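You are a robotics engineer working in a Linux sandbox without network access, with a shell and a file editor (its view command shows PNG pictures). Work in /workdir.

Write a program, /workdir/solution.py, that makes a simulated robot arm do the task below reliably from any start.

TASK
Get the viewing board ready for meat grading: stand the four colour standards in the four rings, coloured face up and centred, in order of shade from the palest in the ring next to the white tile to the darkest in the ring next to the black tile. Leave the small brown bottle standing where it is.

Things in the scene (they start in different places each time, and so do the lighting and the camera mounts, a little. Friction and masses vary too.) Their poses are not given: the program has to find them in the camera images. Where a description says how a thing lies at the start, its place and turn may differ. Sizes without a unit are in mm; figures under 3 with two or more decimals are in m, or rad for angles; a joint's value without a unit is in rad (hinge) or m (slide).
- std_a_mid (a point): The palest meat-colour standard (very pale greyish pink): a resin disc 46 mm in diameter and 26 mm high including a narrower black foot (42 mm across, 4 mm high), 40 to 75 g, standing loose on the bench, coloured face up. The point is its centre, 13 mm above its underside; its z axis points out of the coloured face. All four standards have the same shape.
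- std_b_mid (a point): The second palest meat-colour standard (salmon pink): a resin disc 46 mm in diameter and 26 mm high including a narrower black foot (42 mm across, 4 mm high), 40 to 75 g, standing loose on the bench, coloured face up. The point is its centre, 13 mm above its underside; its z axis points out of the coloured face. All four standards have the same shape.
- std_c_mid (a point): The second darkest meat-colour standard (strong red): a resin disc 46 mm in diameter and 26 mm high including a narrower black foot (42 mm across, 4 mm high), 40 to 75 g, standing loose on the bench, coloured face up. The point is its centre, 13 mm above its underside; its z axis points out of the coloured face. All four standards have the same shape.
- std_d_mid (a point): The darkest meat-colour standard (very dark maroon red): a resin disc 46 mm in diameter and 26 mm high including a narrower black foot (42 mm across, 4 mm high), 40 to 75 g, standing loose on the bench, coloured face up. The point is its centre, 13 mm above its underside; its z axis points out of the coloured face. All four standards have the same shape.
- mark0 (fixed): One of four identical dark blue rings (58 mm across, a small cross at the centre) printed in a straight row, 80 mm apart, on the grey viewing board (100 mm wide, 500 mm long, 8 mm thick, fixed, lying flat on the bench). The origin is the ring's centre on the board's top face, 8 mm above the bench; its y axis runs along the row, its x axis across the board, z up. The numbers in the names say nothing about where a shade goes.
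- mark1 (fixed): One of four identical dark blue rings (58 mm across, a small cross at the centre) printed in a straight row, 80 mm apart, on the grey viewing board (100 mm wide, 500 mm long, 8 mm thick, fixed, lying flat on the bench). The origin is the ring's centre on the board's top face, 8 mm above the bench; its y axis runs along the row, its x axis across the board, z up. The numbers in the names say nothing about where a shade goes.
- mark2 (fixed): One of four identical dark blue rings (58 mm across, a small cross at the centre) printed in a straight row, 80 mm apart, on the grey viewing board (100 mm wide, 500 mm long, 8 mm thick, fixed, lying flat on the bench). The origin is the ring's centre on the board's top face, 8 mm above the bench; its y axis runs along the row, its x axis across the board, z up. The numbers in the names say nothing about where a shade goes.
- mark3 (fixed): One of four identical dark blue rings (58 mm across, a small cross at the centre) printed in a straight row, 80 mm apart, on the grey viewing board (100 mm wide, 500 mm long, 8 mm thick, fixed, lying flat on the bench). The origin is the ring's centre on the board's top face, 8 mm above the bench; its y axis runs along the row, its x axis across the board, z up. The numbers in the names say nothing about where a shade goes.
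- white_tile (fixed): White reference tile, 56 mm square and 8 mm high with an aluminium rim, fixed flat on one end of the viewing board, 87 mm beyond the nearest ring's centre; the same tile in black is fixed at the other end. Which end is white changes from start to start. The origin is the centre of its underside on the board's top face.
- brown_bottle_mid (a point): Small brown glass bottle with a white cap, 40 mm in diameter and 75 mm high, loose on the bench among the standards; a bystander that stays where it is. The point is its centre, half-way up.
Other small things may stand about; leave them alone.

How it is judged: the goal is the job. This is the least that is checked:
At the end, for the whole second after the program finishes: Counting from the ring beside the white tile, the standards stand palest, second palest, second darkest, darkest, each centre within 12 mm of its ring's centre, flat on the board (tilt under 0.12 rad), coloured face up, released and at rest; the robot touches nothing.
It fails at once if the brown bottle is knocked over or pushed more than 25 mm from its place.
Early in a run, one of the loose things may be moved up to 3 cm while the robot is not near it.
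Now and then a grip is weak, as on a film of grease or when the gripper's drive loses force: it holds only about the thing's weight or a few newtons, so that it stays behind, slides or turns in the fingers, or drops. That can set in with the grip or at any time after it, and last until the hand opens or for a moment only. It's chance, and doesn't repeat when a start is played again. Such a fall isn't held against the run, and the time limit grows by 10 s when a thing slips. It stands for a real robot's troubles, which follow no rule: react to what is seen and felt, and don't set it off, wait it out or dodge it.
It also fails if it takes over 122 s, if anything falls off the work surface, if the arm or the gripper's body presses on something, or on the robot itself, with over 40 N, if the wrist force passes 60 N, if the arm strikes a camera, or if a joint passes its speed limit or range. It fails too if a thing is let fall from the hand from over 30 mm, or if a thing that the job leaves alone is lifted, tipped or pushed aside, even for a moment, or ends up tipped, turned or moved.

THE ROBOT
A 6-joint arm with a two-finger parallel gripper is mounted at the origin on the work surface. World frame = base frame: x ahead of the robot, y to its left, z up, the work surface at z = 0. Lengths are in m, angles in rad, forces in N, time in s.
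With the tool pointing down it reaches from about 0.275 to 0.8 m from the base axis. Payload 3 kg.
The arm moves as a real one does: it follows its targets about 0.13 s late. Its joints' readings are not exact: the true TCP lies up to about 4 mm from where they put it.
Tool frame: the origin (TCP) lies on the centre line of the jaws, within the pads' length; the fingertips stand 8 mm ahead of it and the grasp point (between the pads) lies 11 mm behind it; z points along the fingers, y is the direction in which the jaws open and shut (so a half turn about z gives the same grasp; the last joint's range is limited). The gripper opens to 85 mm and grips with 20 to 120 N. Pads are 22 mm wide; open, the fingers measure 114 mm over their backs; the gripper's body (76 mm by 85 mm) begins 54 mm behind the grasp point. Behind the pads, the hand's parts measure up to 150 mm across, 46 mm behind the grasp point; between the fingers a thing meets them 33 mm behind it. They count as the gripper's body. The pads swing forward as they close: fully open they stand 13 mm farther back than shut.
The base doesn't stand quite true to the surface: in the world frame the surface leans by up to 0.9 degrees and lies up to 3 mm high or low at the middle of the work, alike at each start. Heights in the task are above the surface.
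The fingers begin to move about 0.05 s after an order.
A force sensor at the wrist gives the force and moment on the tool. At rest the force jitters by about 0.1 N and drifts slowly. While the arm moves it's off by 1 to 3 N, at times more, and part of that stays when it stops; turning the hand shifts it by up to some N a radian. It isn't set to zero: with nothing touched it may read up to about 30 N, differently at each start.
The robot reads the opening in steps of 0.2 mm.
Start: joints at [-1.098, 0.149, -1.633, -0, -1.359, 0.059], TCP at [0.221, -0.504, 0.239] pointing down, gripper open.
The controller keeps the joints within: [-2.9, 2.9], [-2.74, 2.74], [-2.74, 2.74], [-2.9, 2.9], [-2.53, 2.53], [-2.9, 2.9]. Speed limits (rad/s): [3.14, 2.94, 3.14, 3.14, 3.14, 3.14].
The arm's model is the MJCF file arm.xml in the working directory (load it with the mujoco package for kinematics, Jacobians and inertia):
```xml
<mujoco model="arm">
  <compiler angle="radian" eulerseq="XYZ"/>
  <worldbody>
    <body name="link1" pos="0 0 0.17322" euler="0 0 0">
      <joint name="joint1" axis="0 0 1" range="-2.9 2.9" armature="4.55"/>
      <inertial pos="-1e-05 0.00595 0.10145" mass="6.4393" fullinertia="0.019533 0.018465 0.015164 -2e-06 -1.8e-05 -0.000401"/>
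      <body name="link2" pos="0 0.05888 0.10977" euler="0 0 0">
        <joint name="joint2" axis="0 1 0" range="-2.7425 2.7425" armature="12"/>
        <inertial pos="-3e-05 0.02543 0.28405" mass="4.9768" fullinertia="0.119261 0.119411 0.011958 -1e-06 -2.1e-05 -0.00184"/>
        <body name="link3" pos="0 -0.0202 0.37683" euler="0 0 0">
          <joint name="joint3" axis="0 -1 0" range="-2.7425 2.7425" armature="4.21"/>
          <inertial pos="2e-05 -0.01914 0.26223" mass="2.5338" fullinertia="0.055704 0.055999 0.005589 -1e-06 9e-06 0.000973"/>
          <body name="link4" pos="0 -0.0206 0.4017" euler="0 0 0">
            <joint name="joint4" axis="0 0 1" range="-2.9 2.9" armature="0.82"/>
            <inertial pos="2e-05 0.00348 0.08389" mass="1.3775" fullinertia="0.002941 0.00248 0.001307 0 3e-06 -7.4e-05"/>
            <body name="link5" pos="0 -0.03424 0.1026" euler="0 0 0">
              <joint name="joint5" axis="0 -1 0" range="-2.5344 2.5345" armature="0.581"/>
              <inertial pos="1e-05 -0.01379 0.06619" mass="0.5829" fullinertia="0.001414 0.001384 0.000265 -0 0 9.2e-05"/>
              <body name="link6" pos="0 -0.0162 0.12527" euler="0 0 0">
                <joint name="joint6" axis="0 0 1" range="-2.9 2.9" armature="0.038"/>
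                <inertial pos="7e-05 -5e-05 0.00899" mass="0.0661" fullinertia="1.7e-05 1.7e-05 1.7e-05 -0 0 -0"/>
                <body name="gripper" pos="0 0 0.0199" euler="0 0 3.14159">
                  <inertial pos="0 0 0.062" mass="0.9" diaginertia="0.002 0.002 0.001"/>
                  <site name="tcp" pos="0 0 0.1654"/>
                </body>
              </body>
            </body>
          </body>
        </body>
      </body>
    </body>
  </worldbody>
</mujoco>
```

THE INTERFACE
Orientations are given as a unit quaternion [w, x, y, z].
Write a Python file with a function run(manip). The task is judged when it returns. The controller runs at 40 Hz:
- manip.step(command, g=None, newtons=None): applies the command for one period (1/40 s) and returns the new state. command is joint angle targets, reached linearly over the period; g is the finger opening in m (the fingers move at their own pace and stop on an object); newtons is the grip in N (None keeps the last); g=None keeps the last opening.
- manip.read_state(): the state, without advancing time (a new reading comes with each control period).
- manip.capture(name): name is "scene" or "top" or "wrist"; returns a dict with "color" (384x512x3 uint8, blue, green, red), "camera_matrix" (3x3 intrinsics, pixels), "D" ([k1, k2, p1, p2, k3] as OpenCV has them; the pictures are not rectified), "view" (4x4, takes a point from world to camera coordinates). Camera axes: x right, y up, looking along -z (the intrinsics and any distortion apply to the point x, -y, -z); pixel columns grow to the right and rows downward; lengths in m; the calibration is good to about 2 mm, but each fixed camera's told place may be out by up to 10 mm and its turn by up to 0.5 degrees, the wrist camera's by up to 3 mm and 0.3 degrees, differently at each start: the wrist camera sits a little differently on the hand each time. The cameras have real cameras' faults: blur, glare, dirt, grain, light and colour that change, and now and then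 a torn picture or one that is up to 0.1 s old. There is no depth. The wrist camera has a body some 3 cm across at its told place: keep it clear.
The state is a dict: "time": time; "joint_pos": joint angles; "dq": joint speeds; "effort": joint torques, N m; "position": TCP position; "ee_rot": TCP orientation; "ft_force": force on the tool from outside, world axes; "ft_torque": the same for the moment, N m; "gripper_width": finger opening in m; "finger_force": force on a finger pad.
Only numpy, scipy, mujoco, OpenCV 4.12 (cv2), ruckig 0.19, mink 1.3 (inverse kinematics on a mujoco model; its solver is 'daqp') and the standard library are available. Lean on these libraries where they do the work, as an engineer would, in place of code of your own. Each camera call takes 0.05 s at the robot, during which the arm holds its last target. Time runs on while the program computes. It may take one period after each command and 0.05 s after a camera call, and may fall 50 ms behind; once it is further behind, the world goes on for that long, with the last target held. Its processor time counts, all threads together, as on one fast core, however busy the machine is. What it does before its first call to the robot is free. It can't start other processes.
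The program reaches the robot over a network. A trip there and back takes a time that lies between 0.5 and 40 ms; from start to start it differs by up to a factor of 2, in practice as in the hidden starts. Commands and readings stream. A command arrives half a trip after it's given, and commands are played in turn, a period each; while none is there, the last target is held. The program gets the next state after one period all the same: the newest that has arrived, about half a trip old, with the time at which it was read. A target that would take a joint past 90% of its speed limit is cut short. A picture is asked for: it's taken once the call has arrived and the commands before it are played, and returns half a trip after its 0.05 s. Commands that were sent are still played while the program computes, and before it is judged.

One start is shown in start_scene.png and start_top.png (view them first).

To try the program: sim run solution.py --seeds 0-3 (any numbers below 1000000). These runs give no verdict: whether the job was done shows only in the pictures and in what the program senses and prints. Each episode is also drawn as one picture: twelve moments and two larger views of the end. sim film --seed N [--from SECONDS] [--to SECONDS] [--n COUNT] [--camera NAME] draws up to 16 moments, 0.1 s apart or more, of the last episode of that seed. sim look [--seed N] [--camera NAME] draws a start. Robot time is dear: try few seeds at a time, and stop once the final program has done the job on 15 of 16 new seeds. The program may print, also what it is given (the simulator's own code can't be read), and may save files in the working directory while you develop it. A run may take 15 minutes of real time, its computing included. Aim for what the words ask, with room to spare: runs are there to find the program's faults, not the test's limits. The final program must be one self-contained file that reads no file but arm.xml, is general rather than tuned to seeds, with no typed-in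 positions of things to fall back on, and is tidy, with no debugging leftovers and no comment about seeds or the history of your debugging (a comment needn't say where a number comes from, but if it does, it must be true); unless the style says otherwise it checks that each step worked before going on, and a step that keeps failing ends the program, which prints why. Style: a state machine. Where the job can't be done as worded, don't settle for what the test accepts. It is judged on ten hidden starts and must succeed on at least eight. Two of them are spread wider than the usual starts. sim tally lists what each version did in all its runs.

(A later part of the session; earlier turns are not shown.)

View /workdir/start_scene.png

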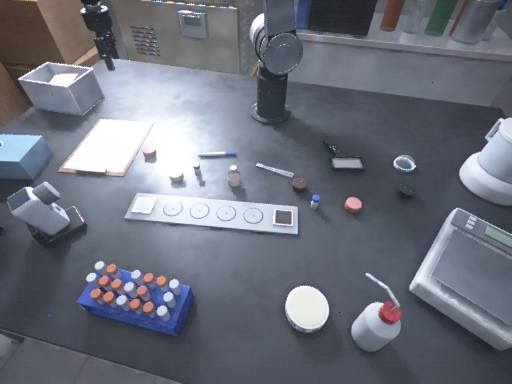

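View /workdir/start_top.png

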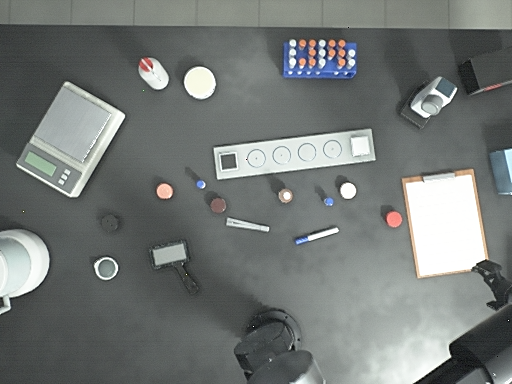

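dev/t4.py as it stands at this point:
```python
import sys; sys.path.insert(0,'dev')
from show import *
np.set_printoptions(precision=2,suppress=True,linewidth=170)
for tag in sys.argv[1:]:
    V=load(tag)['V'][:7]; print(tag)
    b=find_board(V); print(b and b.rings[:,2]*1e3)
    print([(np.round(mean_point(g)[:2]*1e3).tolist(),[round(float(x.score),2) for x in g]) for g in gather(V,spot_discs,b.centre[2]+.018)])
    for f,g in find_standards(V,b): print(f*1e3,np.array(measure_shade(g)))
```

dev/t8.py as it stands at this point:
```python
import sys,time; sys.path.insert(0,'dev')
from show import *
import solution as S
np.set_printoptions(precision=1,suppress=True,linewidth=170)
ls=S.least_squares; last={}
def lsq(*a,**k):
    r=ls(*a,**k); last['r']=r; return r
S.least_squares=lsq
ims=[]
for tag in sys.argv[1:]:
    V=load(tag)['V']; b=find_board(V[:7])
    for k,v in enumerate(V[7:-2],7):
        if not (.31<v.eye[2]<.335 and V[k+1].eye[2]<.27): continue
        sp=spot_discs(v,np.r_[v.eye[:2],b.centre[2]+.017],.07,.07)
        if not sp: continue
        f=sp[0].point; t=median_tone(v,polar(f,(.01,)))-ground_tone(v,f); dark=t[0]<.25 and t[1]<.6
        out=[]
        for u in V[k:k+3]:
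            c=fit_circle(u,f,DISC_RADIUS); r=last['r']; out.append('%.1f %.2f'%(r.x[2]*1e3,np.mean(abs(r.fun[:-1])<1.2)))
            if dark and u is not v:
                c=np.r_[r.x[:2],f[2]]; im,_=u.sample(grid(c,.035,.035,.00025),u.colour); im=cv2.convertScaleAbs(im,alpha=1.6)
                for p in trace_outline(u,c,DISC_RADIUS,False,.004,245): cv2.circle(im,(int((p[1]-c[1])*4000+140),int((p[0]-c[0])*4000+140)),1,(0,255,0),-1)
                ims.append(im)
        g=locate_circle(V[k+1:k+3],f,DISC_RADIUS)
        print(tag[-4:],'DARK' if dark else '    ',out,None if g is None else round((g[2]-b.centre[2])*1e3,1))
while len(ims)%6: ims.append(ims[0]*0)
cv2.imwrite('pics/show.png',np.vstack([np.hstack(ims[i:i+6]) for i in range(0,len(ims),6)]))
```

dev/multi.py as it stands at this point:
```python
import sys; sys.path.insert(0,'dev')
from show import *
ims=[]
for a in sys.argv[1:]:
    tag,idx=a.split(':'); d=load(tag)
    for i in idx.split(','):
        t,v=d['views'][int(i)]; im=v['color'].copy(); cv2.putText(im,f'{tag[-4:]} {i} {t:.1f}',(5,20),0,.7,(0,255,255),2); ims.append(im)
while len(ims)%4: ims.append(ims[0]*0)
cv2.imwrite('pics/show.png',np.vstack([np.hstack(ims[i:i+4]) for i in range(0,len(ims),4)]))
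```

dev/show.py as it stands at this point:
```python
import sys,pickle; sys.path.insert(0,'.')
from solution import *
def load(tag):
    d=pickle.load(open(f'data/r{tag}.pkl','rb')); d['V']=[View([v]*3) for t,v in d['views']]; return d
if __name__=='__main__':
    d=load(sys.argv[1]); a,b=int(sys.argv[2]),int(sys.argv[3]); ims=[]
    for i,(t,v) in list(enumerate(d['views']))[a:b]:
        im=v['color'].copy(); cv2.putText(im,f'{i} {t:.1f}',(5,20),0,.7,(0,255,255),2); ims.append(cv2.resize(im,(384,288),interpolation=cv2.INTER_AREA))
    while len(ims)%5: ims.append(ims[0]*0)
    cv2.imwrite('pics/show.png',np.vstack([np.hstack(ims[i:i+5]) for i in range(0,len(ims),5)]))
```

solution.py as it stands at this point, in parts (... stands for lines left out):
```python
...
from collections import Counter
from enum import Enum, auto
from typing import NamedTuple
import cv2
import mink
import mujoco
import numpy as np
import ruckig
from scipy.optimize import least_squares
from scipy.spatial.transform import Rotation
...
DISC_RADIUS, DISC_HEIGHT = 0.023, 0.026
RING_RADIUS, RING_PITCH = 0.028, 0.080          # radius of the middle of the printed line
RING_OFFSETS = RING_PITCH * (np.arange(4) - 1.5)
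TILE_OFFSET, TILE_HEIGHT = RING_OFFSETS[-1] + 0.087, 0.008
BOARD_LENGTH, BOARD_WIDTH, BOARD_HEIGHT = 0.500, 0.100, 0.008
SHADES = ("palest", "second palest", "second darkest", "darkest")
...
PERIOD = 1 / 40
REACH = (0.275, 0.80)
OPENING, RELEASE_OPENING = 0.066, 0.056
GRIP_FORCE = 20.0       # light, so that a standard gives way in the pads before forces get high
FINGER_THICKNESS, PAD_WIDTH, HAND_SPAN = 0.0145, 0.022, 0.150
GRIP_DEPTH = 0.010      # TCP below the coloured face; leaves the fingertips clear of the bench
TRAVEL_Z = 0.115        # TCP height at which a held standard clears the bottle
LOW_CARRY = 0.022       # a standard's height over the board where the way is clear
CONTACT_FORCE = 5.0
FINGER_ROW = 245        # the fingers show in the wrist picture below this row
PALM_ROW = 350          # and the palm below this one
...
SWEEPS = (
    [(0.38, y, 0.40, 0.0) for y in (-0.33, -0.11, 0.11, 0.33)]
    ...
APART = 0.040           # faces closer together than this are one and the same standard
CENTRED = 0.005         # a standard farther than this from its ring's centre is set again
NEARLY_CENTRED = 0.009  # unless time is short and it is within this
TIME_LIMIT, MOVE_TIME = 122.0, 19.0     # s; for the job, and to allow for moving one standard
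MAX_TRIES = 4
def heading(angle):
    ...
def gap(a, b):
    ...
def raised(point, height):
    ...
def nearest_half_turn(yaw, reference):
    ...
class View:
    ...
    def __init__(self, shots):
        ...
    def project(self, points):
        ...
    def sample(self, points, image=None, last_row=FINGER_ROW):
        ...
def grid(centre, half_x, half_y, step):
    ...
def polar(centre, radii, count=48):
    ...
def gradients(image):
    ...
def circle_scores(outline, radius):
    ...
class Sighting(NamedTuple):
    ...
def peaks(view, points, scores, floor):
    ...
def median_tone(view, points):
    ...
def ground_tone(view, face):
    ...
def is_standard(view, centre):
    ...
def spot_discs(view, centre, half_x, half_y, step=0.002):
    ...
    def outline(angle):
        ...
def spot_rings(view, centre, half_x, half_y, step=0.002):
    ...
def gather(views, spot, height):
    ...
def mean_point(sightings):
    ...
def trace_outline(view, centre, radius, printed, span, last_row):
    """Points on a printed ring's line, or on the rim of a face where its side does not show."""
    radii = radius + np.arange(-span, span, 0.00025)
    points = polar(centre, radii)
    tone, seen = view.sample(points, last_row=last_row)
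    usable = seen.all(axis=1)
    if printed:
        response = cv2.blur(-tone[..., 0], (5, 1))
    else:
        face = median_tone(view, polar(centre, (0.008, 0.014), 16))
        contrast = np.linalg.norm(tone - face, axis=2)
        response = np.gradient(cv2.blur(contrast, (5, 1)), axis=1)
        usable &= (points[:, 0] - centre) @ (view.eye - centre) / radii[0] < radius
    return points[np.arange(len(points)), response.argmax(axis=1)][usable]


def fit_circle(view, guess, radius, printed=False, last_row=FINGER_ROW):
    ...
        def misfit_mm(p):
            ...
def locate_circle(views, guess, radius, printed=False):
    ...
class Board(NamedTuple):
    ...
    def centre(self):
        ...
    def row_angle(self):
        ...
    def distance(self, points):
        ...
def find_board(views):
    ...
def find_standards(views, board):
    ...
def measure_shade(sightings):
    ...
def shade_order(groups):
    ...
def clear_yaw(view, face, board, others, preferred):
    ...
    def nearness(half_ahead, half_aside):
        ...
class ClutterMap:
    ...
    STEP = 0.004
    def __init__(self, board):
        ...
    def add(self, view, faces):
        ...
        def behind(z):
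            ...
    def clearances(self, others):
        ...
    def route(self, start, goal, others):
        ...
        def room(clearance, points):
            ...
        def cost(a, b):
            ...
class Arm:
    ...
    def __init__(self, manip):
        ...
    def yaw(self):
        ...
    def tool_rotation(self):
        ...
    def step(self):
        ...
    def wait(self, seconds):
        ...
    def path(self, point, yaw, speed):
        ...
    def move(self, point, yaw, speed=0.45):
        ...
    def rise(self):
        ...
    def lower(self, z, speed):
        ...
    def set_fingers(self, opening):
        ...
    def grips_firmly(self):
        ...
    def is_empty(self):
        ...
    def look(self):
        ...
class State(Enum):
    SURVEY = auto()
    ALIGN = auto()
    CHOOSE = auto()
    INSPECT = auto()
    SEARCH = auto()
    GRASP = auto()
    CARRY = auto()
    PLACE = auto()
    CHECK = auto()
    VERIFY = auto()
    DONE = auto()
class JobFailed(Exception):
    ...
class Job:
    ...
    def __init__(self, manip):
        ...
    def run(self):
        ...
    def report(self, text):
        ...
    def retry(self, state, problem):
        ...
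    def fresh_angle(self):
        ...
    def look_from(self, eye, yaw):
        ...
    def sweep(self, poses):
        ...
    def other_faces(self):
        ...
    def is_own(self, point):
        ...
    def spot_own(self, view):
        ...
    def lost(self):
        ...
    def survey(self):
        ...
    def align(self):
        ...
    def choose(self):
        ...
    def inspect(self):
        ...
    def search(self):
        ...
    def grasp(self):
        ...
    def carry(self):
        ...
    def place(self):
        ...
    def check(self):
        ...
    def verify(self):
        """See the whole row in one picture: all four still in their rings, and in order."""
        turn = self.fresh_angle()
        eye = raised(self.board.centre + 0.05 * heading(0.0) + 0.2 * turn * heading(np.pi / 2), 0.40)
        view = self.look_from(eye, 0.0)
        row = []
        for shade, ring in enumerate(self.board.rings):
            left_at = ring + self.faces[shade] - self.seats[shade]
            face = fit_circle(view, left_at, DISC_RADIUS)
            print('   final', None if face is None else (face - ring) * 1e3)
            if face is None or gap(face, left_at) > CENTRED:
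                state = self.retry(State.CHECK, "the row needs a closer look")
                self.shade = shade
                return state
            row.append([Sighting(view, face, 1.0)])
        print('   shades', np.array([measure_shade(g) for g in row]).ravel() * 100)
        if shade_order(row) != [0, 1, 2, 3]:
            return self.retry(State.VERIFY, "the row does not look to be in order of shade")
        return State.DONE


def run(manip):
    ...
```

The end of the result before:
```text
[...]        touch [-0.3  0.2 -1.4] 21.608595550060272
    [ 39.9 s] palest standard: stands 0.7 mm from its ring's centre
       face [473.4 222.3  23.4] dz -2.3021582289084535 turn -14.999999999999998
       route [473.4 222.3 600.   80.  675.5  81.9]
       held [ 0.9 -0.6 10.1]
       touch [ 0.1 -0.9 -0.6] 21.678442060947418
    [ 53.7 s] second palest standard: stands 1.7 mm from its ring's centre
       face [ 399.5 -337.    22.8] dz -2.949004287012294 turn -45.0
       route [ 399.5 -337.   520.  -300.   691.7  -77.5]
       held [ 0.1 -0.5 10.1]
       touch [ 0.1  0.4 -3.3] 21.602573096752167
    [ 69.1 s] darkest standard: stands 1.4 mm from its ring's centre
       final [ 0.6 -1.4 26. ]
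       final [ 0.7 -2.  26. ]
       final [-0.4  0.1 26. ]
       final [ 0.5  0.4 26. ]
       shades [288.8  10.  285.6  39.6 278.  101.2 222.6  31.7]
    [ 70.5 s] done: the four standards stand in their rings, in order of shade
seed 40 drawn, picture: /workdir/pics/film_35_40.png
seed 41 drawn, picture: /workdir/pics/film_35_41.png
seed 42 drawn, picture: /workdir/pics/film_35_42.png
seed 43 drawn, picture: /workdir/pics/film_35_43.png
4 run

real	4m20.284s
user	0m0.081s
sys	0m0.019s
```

```bash
cd /workdir; echo 148196450154 148288718118 148719507474 148089777979 732322047865 731776828995 732045031114 > dev/tags2; python dev/t4.py $(cat dev/tags2) 984056895271 | grep -v "^\[(" ; python dev/t8.py $(cat dev/tags2 dev/tags) | grep DARK; cp pics/show.png pics/rim.png; python dev/multi.py 148288718118:18,19,20,21 148719507474:1,2,5,28
```

View /workdir/pics/rim.png

View /workdir/pics/show.png

```text
148196450154
[4.62 4.39 4.15 3.91]
[509.94  46.32  22.27] [3.21 0.12]
[ 351.5  -344.32   22.27] [3.14 0.53]
[420.58 311.99  22.27] [3.12 0.96]
[ 339.98 -217.13   22.27] [2.54 0.47]
148288718118
[8.21 8.78 9.34 9.9 ]
[523.44 368.59  27.06] [3.22 0.15]
[531.1  255.16  27.06] [3.05 1.02]
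[ 424.33 -201.13   27.06] [3.18 0.52]
[ 319.7  -298.63   27.06] [2.51 0.33]
148719507474
[6.73 6.9  7.06 7.22]
[ 436.51 -186.25   24.98] [3.17 0.08]
[439.41 268.77  24.98] [3.05 0.75]
[471.3  176.89  24.98] [2.69 0.33]
[ 374.24 -235.     24.98] [3.14 0.51]
148089777979
[7.27 7.59 7.9  8.22]
[539.09 -70.23  25.74] [3.07 1.17]
[475.8  221.17  25.74] [3.15 0.58]
[553.28 131.14  25.74] [3.19 0.15]
[ 402.78 -334.22   25.74] [2.57 0.36]
732322047865
[7.03 7.46 7.89 8.32]
[514.84 285.99  25.68] [3.19 0.54]
[585.91  59.19  25.68] [3.18 0.13]
[ 480.76 -231.26   25.68] [3.08 1.05]
[ 388.88 -169.4    25.68] [2.47 0.42]
731776828995
[6.28 6.05 5.81 5.57]
[449.62 228.02  23.93] [3.15 0.62]
[431.13 -19.15  23.93] [3.2  0.16]
[506.65 147.94  23.93] [2.59 0.42]
[ 427.61 -234.64   23.93] [3.13 0.98]
732045031114
[7.58 7.96 8.34 8.72]
[466.81 146.19  26.15] [2.94 1.15]
[343.39 417.65  26.15] [3.19 0.56]
[ 415.15 -349.79   26.15] [2.47 0.44]
[ 394.32 -244.76   26.15] [3.21 0.12]
984056895271
[7.58 7.96 8.34 8.72]
[466.81 146.19  26.15] [2.94 1.15]
[343.39 417.65  26.15] [3.19 0.56]
[ 415.15 -349.79   26.15] [2.47 0.44]
[ 394.32 -244.76   26.15] [3.21 0.12]
0154 DARK ['22.6 0.92', '22.5 0.92', '22.2 0.83'] 17.0
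8118 DARK ['22.4 0.92', '22.3 0.92', '21.3 0.89'] 23.0
7474 DARK ['22.6 0.95', '22.5 0.98', '22.1 0.90'] 15.3
7979 DARK ['22.6 1.00', '22.6 1.00', '22.6 0.90'] 15.1
7865 DARK ['22.5 0.98', '22.5 0.98', '22.3 0.96'] 17.0
8995 DARK ['22.5 0.85', '22.3 0.92', '21.4 0.86'] 18.8
8995 DARK ['22.5 0.88', '22.5 0.97', '21.9 0.89'] 19.1
1114 DARK ['22.5 0.96', '22.4 0.96', '22.3 0.90'] 17.0
1114 DARK ['22.6 0.91', '22.4 0.94', '22.0 0.89'] 18.0
0168 DARK ['22.5 0.89', '22.5 0.92', '21.8 0.93'] 18.6
5902 DARK ['22.2 0.93', '22.4 0.98', '21.9 0.93'] 17.1
2591 DARK ['22.6 0.98', '22.5 0.96', '21.6 1.00'] 21.3
7194 DARK ['22.5 0.88', '22.4 0.98', '21.5 0.90'] 17.0
1847 DARK ['22.6 0.93', '22.4 0.92', '22.3 0.86'] 15.6
3433 DARK ['22.6 1.00', '22.5 0.96', '21.8 1.00'] 19.8
9560 DARK ['22.6 0.95', '22.4 0.98', '21.8 0.82'] 13.9
```

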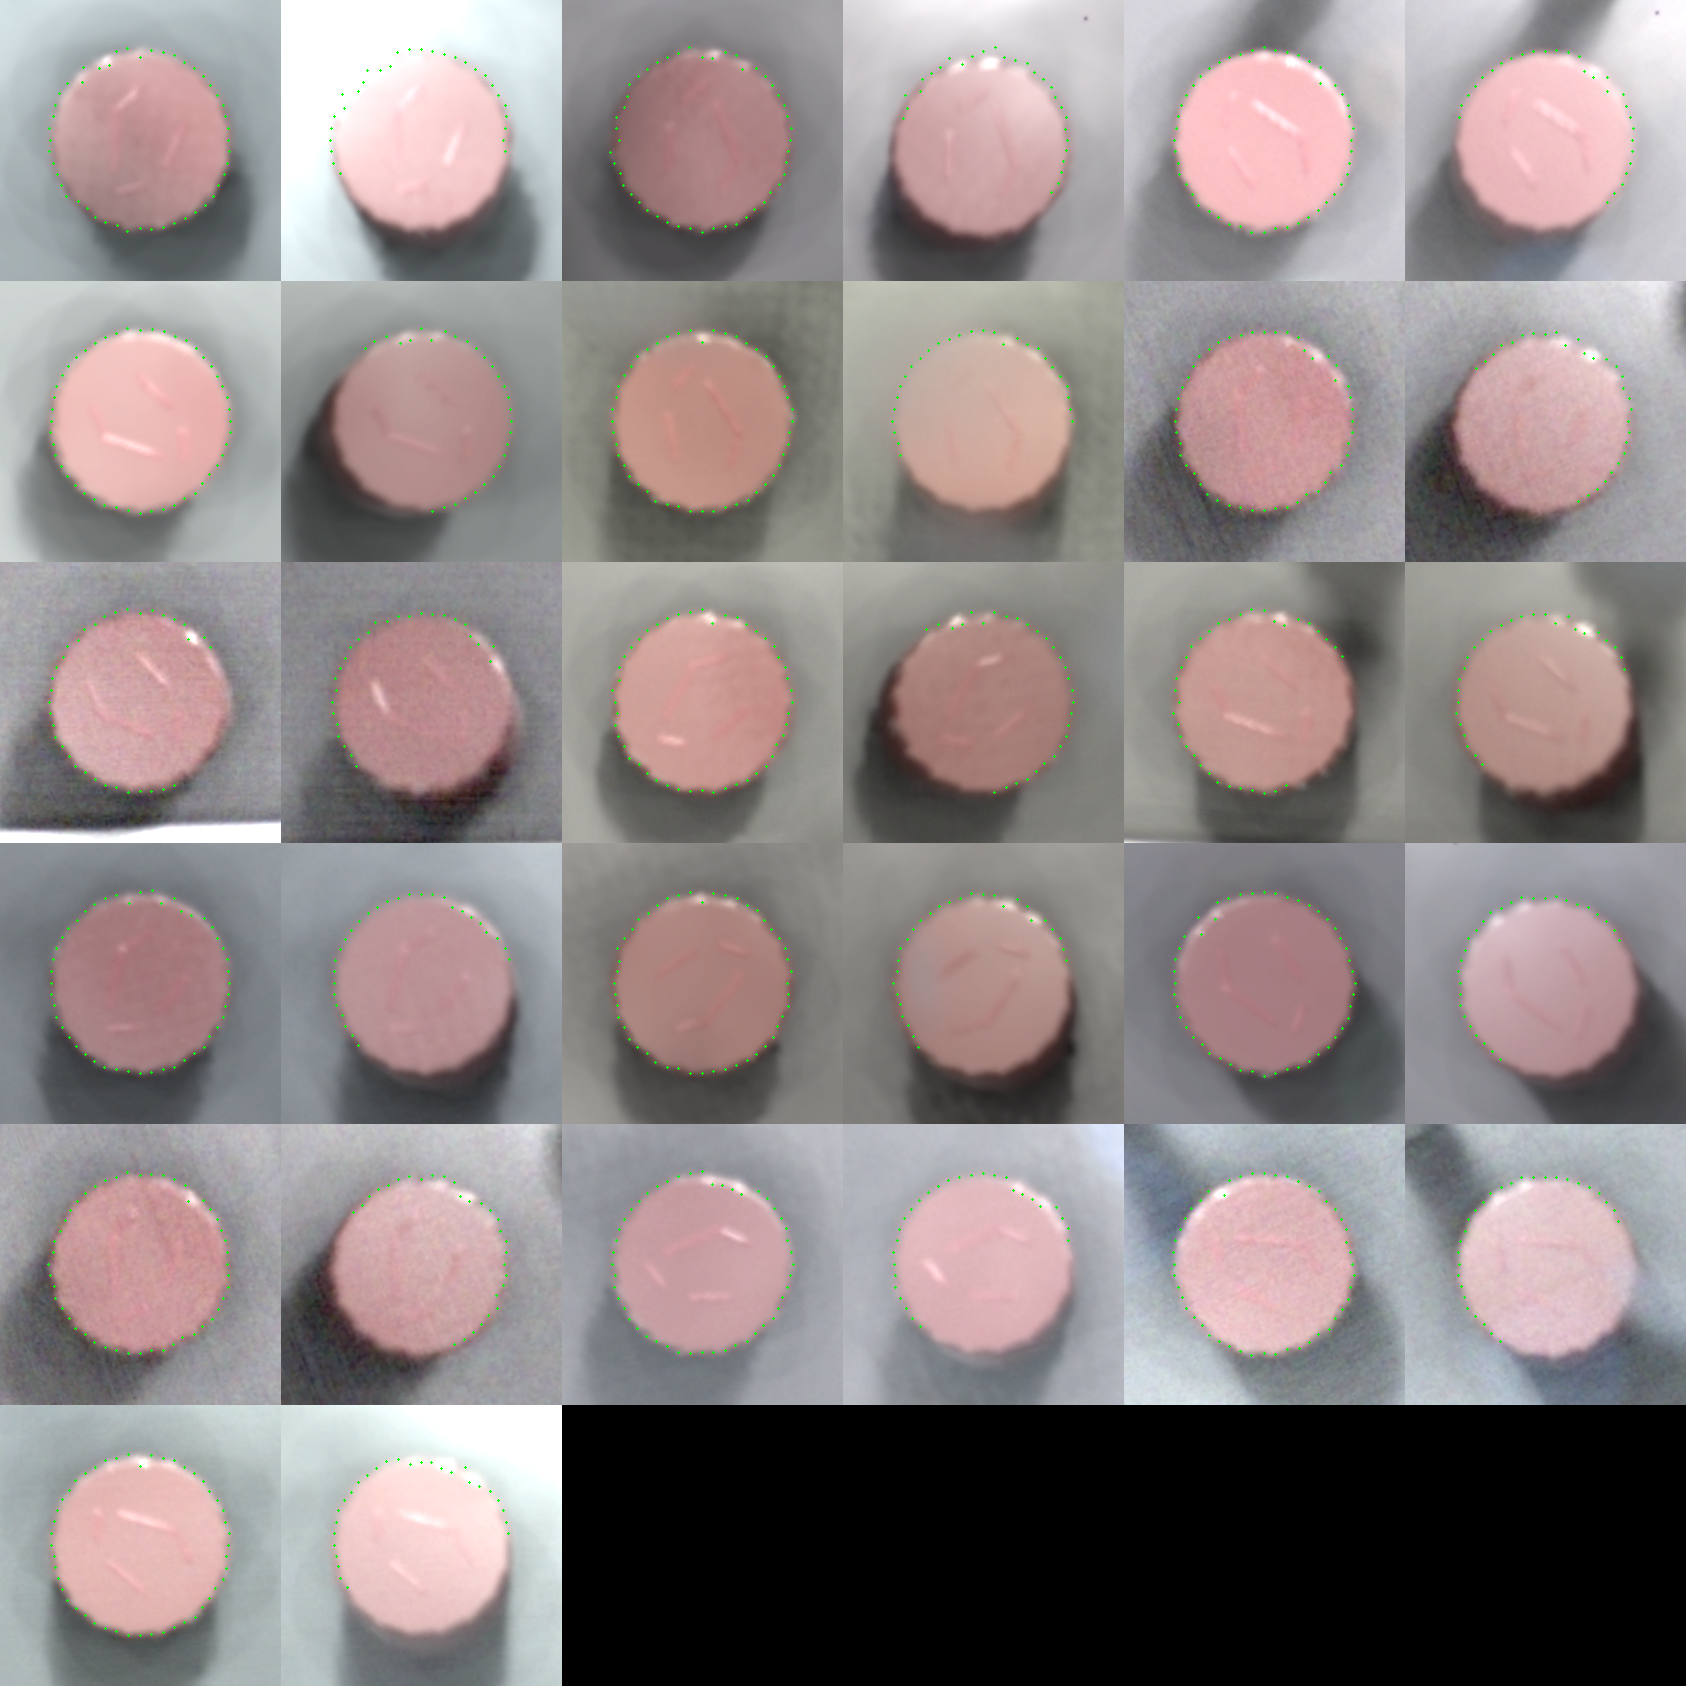

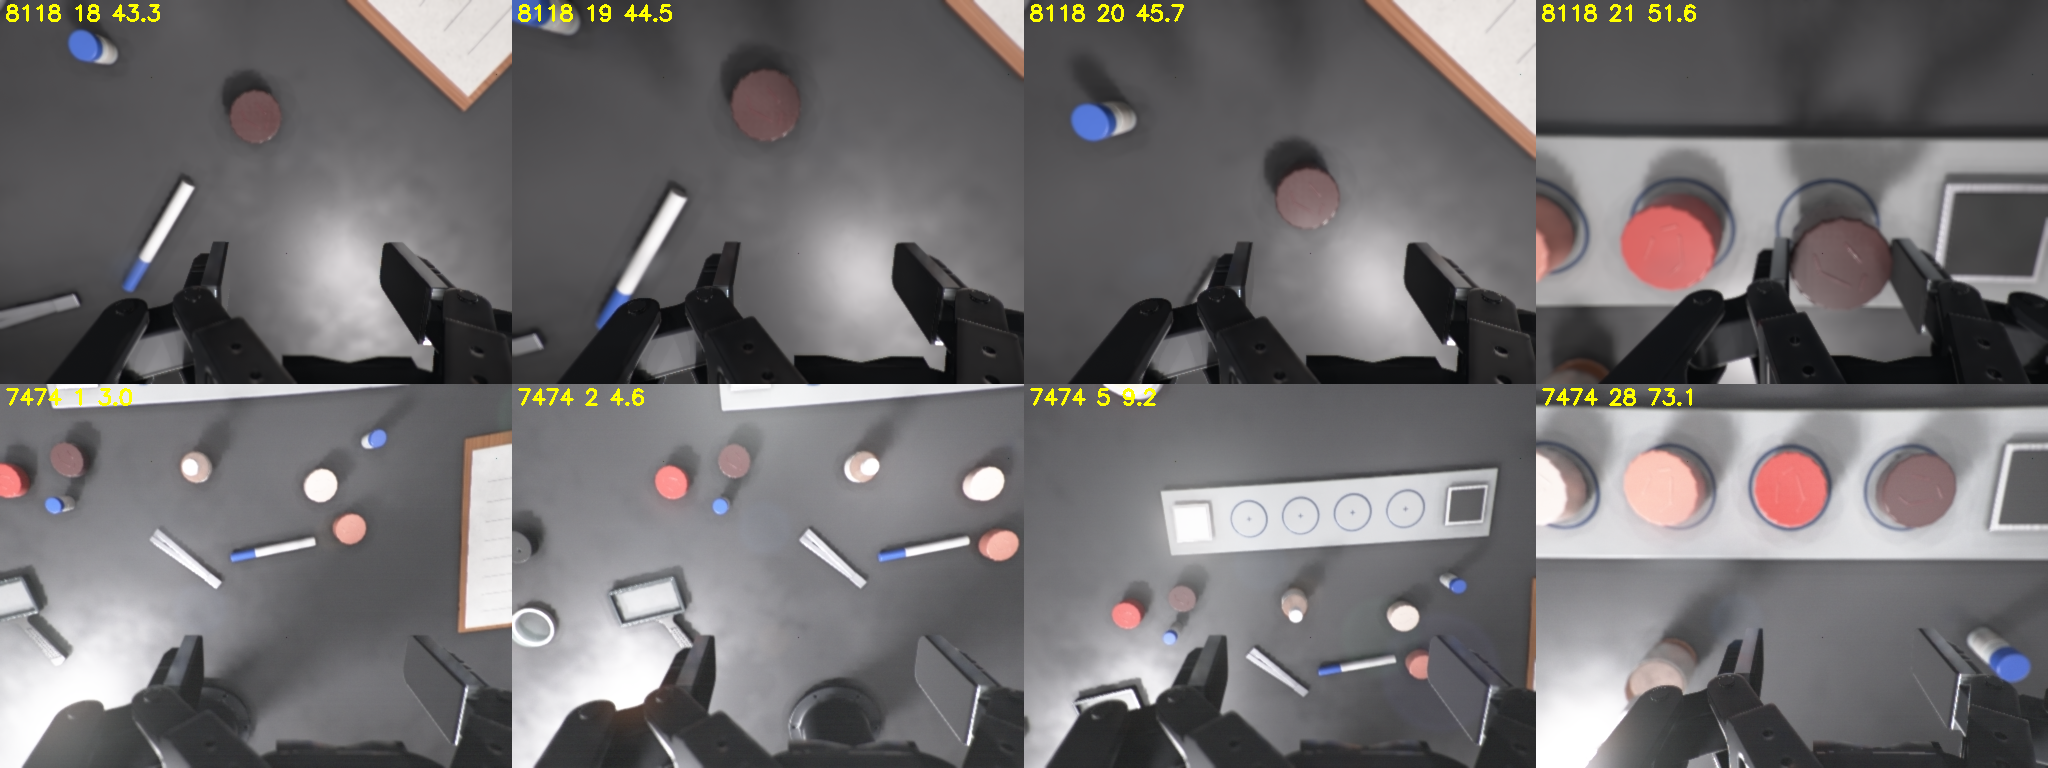

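```bash
cd /workdir; cat > dev/t9.py <<'E'
import sys,time; sys.path.insert(0,'dev')
from show import *
import solution as S
np.set_printoptions(precision=1,suppress=True,linewidth=200)
cases=[]
for tag in sys.argv[1:]:
    V=load(tag)['V']; b=find_board(V[:7])
    for k,v in enumerate(V[7:-3],7):
        if not (.31<v.eye[2]<.335 and V[k+1].eye[2]<.27): continue
        sp=spot_discs(v,np.r_[v.eye[:2],b.centre[2]+.017],.07,.07)
        if not sp or b.distance(sp[0].point)<.02: continue
        f=sp[0].point; t=median_tone(v,polar(f,(.01,)))-ground_tone(v,f)
        cases.append((t[0]<.25 and t[1]<.6,V[k+1:k+3],f,b.centre[2]))
def make(mode):
    def tr(view,centre,radius,printed,span,last_row):
        radii=radius+np.arange(-span,span,.00025); points=polar(centre,radii)
        tone,seen=view.sample(points,last_row=last_row); usable=seen.all(1)
        face=median_tone(view,polar(centre,(.008,.014),16))
        resp=np.gradient(cv2.blur(np.linalg.norm(tone-face,axis=2),(5,1)),axis=1)
        far=(points[:,0]-centre)@(view.eye-centre)/radii[0]<radius
        if mode=='far': usable&=far
        if mode=='darkwall':
            side,_=view.sample(raised(polar(centre,(radius,)),-.011)); usable&=far|(side[:,0,0]<face[0]-.3)
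        return points[np.arange(len(points)),resp.argmax(1)][usable]
    return tr
for mode in('far','all','darkwall'):
    S.trace_outline=make(mode); out={True:[],False:[]}
    for d,vs,f,z in cases:
        g=locate_circle(vs,f,DISC_RADIUS); out[bool(d)].append(np.nan if g is None else (g[2]-z)*1e3)
    print(mode); print(' dark',np.array(out[True])); print(' rest',np.array(out[False]))
E
python dev/t9.py $(cat dev/tags2 dev/tags)
```

```text
far
 dark [17.  23.  15.3 15.1 17.  18.8 19.1 17.  18.  18.6 17.1 21.3 17.  15.6 19.8 13.9]
 rest [17.1 14.5 17.1 17.3 15.2 14.4 17.  16.6 15.5 16.5 16.3 15.8 16.1 15.  16.8 17.  17.4 15.2 16.5 16.9 16.4 14.8 15.4 16.3 16.  13.3 17.7 16.2 16.7 13.9 15.2 17.1 14.4 16.7 14.3 13.6 16.1 17.  15.7
 16.2 16.4 16.6 16.5 13.5 15.3 14.6 17.6 15.7 16.2 17. ]
all
 dark [16.9 18.2 15.  16.3 17.7 15.4 16.3 16.9 16.7 16.9 15.7 17.8 14.4 16.4 17.5 13.5]
 rest [16.9 15.2 17.1 17.6 14.5 14.9 17.1 17.  14.5 18.2 16.4 15.6 16.5 15.2 16.2 17.6 18.8 15.5 16.5 17.8 18.  14.6 15.8 17.8 16.1 13.5 17.7 14.4 16.3 14.7 14.5 17.  14.2 17.4 13.8 14.  17.2 18.3 15.6
 16.3 16.6 16.8 17.2 14.  15.6 15.3 15.9 15.8 16.3 17.9]
darkwall
 dark [16.9 18.1 14.9 16.4 17.6 15.4 16.3 17.  16.6 17.1 15.8 17.8 14.4 16.4 17.5 13.4]
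 rest [16.9 15.2 17.1 17.6 14.2 14.9 17.1 17.  15.9 18.2 16.3 15.6 16.5 15.2 16.2 17.6 18.9 15.5 16.5 17.8 18.2 14.6 15.9 17.8 16.1 13.5 17.7 14.4 16.4 14.7 14.5 17.  14.9 17.8 13.8 14.  17.2 18.8 15.6
 16.3 16.6 16.6 17.2 14.2 15.6 15.2 18.  15.8 16.3 17.9]
```

```bash
cd /workdir; cp solution.py dev/far_solution.py; python - <<'E'
s=open('solution.py').read()
def rep(a,b):
    global s
    assert s.count(a)==1,(s.count(a),a)
    s=s.replace(a,b)
rep("        usable &= (points[:, 0] - centre) @ (view.eye - centre) / radii[0] < radius\n","")
rep("    usable = seen.all(axis=1)\n","")
rep("response.argmax(axis=1)][usable]","response.argmax(axis=1)][seen.all(axis=1)]")
rep("or on the rim of a face where its side does not show.","or on the rim of a standard's face.")
rep('''        turn = self.fresh_angle()
        eye = raised(self.board.centre + 0.05 * heading(0.0) + 0.2 * turn * heading(np.pi / 2), 0.40)
        view = self.look_from(eye, 0.0)
''','''        slantwise = (0.115, 0.2 * self.fresh_angle(), 0.38)     # shows the sides as well
        view = self.look_from(self.board.centre + slantwise, 0.0)
''')
open('solution.py','w').write(s)
E
cat > dev/t10.py <<'E'
import sys; sys.path.insert(0,'dev')
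from show import *
import far_solution as F, solution as S
np.set_printoptions(precision=1,suppress=True,linewidth=200)
for tag in sys.argv[1:]:
    d=load(tag); V=d['V']; L=d['log']; b=find_board(V[:7])
    ok=[[M.fit_circle(s.view,s.point,DISC_RADIUS) is not None for g in gather(V[:7],spot_discs,b.centre[2]+.018) for s in g] for M in(F,S)]
    print(tag,'survey',len(find_standards(V[:7],b)),[f'{sum(o)}/{len(o)}' for o in ok])
    for (t,_),v in zip(d['views'],V):
        r=L[np.searchsorted(L[:,0],t)-1]
        if r[9]==0 and r[7]>.04:
            e=raised(r[1:4],.01); o=[M.fit_circle(v,e,DISC_RADIUS,last_row=350) for M in(F,S)]
            nxt=V[V.index(v)+1]; f=S.fit_circle(nxt,np.r_[r[1:3],b.centre[2]+.026],DISC_RADIUS); k=np.where((L[:,0]>t)&(L[:,9]>0))[0][0]
            print('   held',[None if x is None else (x-e)[:2]*1e3 for x in o],'truth',None if f is None else (f[:2]-L[k,1:3])*1e3)
    print('   final',[[None if (x:=M.fit_circle(V[-1],raised(r,.026),DISC_RADIUS)) is None else round(gap(x,r)*1e3,1) for r in b.rings] for M in(F,S)])
E
python dev/t10.py $(cat dev/tags2)
```

```text
148196450154 survey 4 ['12/12', '11/12']
   held [array([2. , 0.8]), array([0.6, 0. ])] truth [0.5 0.6]
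   held [array([0.3, 0.4]), array([-0.3,  0.2])] truth [0.  0.9]
   held [array([3. , 2.3]), None] truth [0.8 0.8]
   held [array([1.4, 1.5]), array([-0.3,  0.8])] truth [0.5 0.8]
   final [[1.9, 2.5, 1.6, 2.0], [1.9, 2.2, 1.7, 2.7]]
148288718118 survey 4 ['13/13', '13/13']
   held [array([ 1.1, -0.4]), array([ 0.2, -1.1])] truth [ 0.6 -1.4]
   held [array([ 0.7, -1.3]), array([ 0.3, -1.6])] truth [ 0.2 -1.7]
   held [array([5.3, 1.2]), array([3.5, 0.3])] truth [ 0.6 -1.6]
   held [None, array([ 1.7, -0.3])] truth [ 0.8 -1.7]
   held [array([ 1. , -0.5]), array([ 0.1, -1.2])] truth [ 0.4 -1.4]
   final [[2.1, 1.6, 0.4, 1.8], [1.7, 1.2, 0.5, 1.9]]
148719507474 survey 4 ['11/16', '16/16']
   held [array([-0.4,  0.1]), array([-0.9, -0.2])] truth [-0.1  0.2]
   held [array([1.6, 0. ]), array([1.2, 0.2])] truth [ 1.6 -0.3]
   held [array([-0.1,  0.4]), array([-0.6,  0.1])] truth [0.6 0.3]
   held [array([-0.1, -0. ]), None] truth [ 0.4 -0.5]
   final [[1.5, 2.6, 1.7, 0.9], [1.2, 0.7, 1.6, 1.1]]
148089777979 survey 4 ['14/16', '16/16']
   held [array([ 0.5, -1.4]), array([ 0.4, -1.6])] truth [ 0.5 -1.6]
   held [array([ 0.8, -0.7]), array([-0.1, -1.2])] truth [ 0.7 -1.4]
   held [array([ 0.9, -0.6]), array([ 0.3, -1.3])] truth [ 0.7 -1.4]
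   held [array([ 0. , -0.6]), array([-1. , -1.5])] truth [ 1.3 -1.5]
   final [[1.6, 2.2, 0.5, 0.5], [1.3, 2.1, 0.4, 0.2]]
732322047865 survey 4 ['14/14', '14/14']
   held [array([ 3.5, -0.2]), None] truth [2.7 2.2]
   held [array([2.3, 1.6]), None] truth [3.2 1.1]
   held [array([3.2, 1.6]), array([3. , 1.9])] truth [4.1 0.9]
   held [array([3.3, 0.5]), array([2.9, 1.1])] truth [4.2 0.9]
   final [[2.9, 2.7, 1.2, 1.3], [3.1, 2.1, 1.5, 1.5]]
731776828995 survey 4 ['14/15', '15/15']
   held [None, None] truth [-0.1  0.7]
   held [array([0.9, 1.3]), None] truth [0.5 0.4]
   held [array([1.4, 0.1]), None] truth [1.2 0.8]
   held [array([-1.8,  1.4]), None] truth [-1.4  2.4]
   final [[1.3, 3.6, 0.8, 1.1], [1.1, 3.2, 0.9, 1.6]]
732045031114 survey 4 ['12/12', '12/12']
   held [array([1.1, 1. ]), array([1.1, 1.1])] truth [1.7 0.6]
   held [None, None] truth [1.8 0.7]
   held [array([0.3, 1.2]), None] truth [1.8 1. ]
   held [array([0.7, 0.1]), None] truth [0.8 0.7]
   final [[1.8, 0.0, 0.6, 3.4], [1.6, 0.4, 1.2, 3.7]]
```

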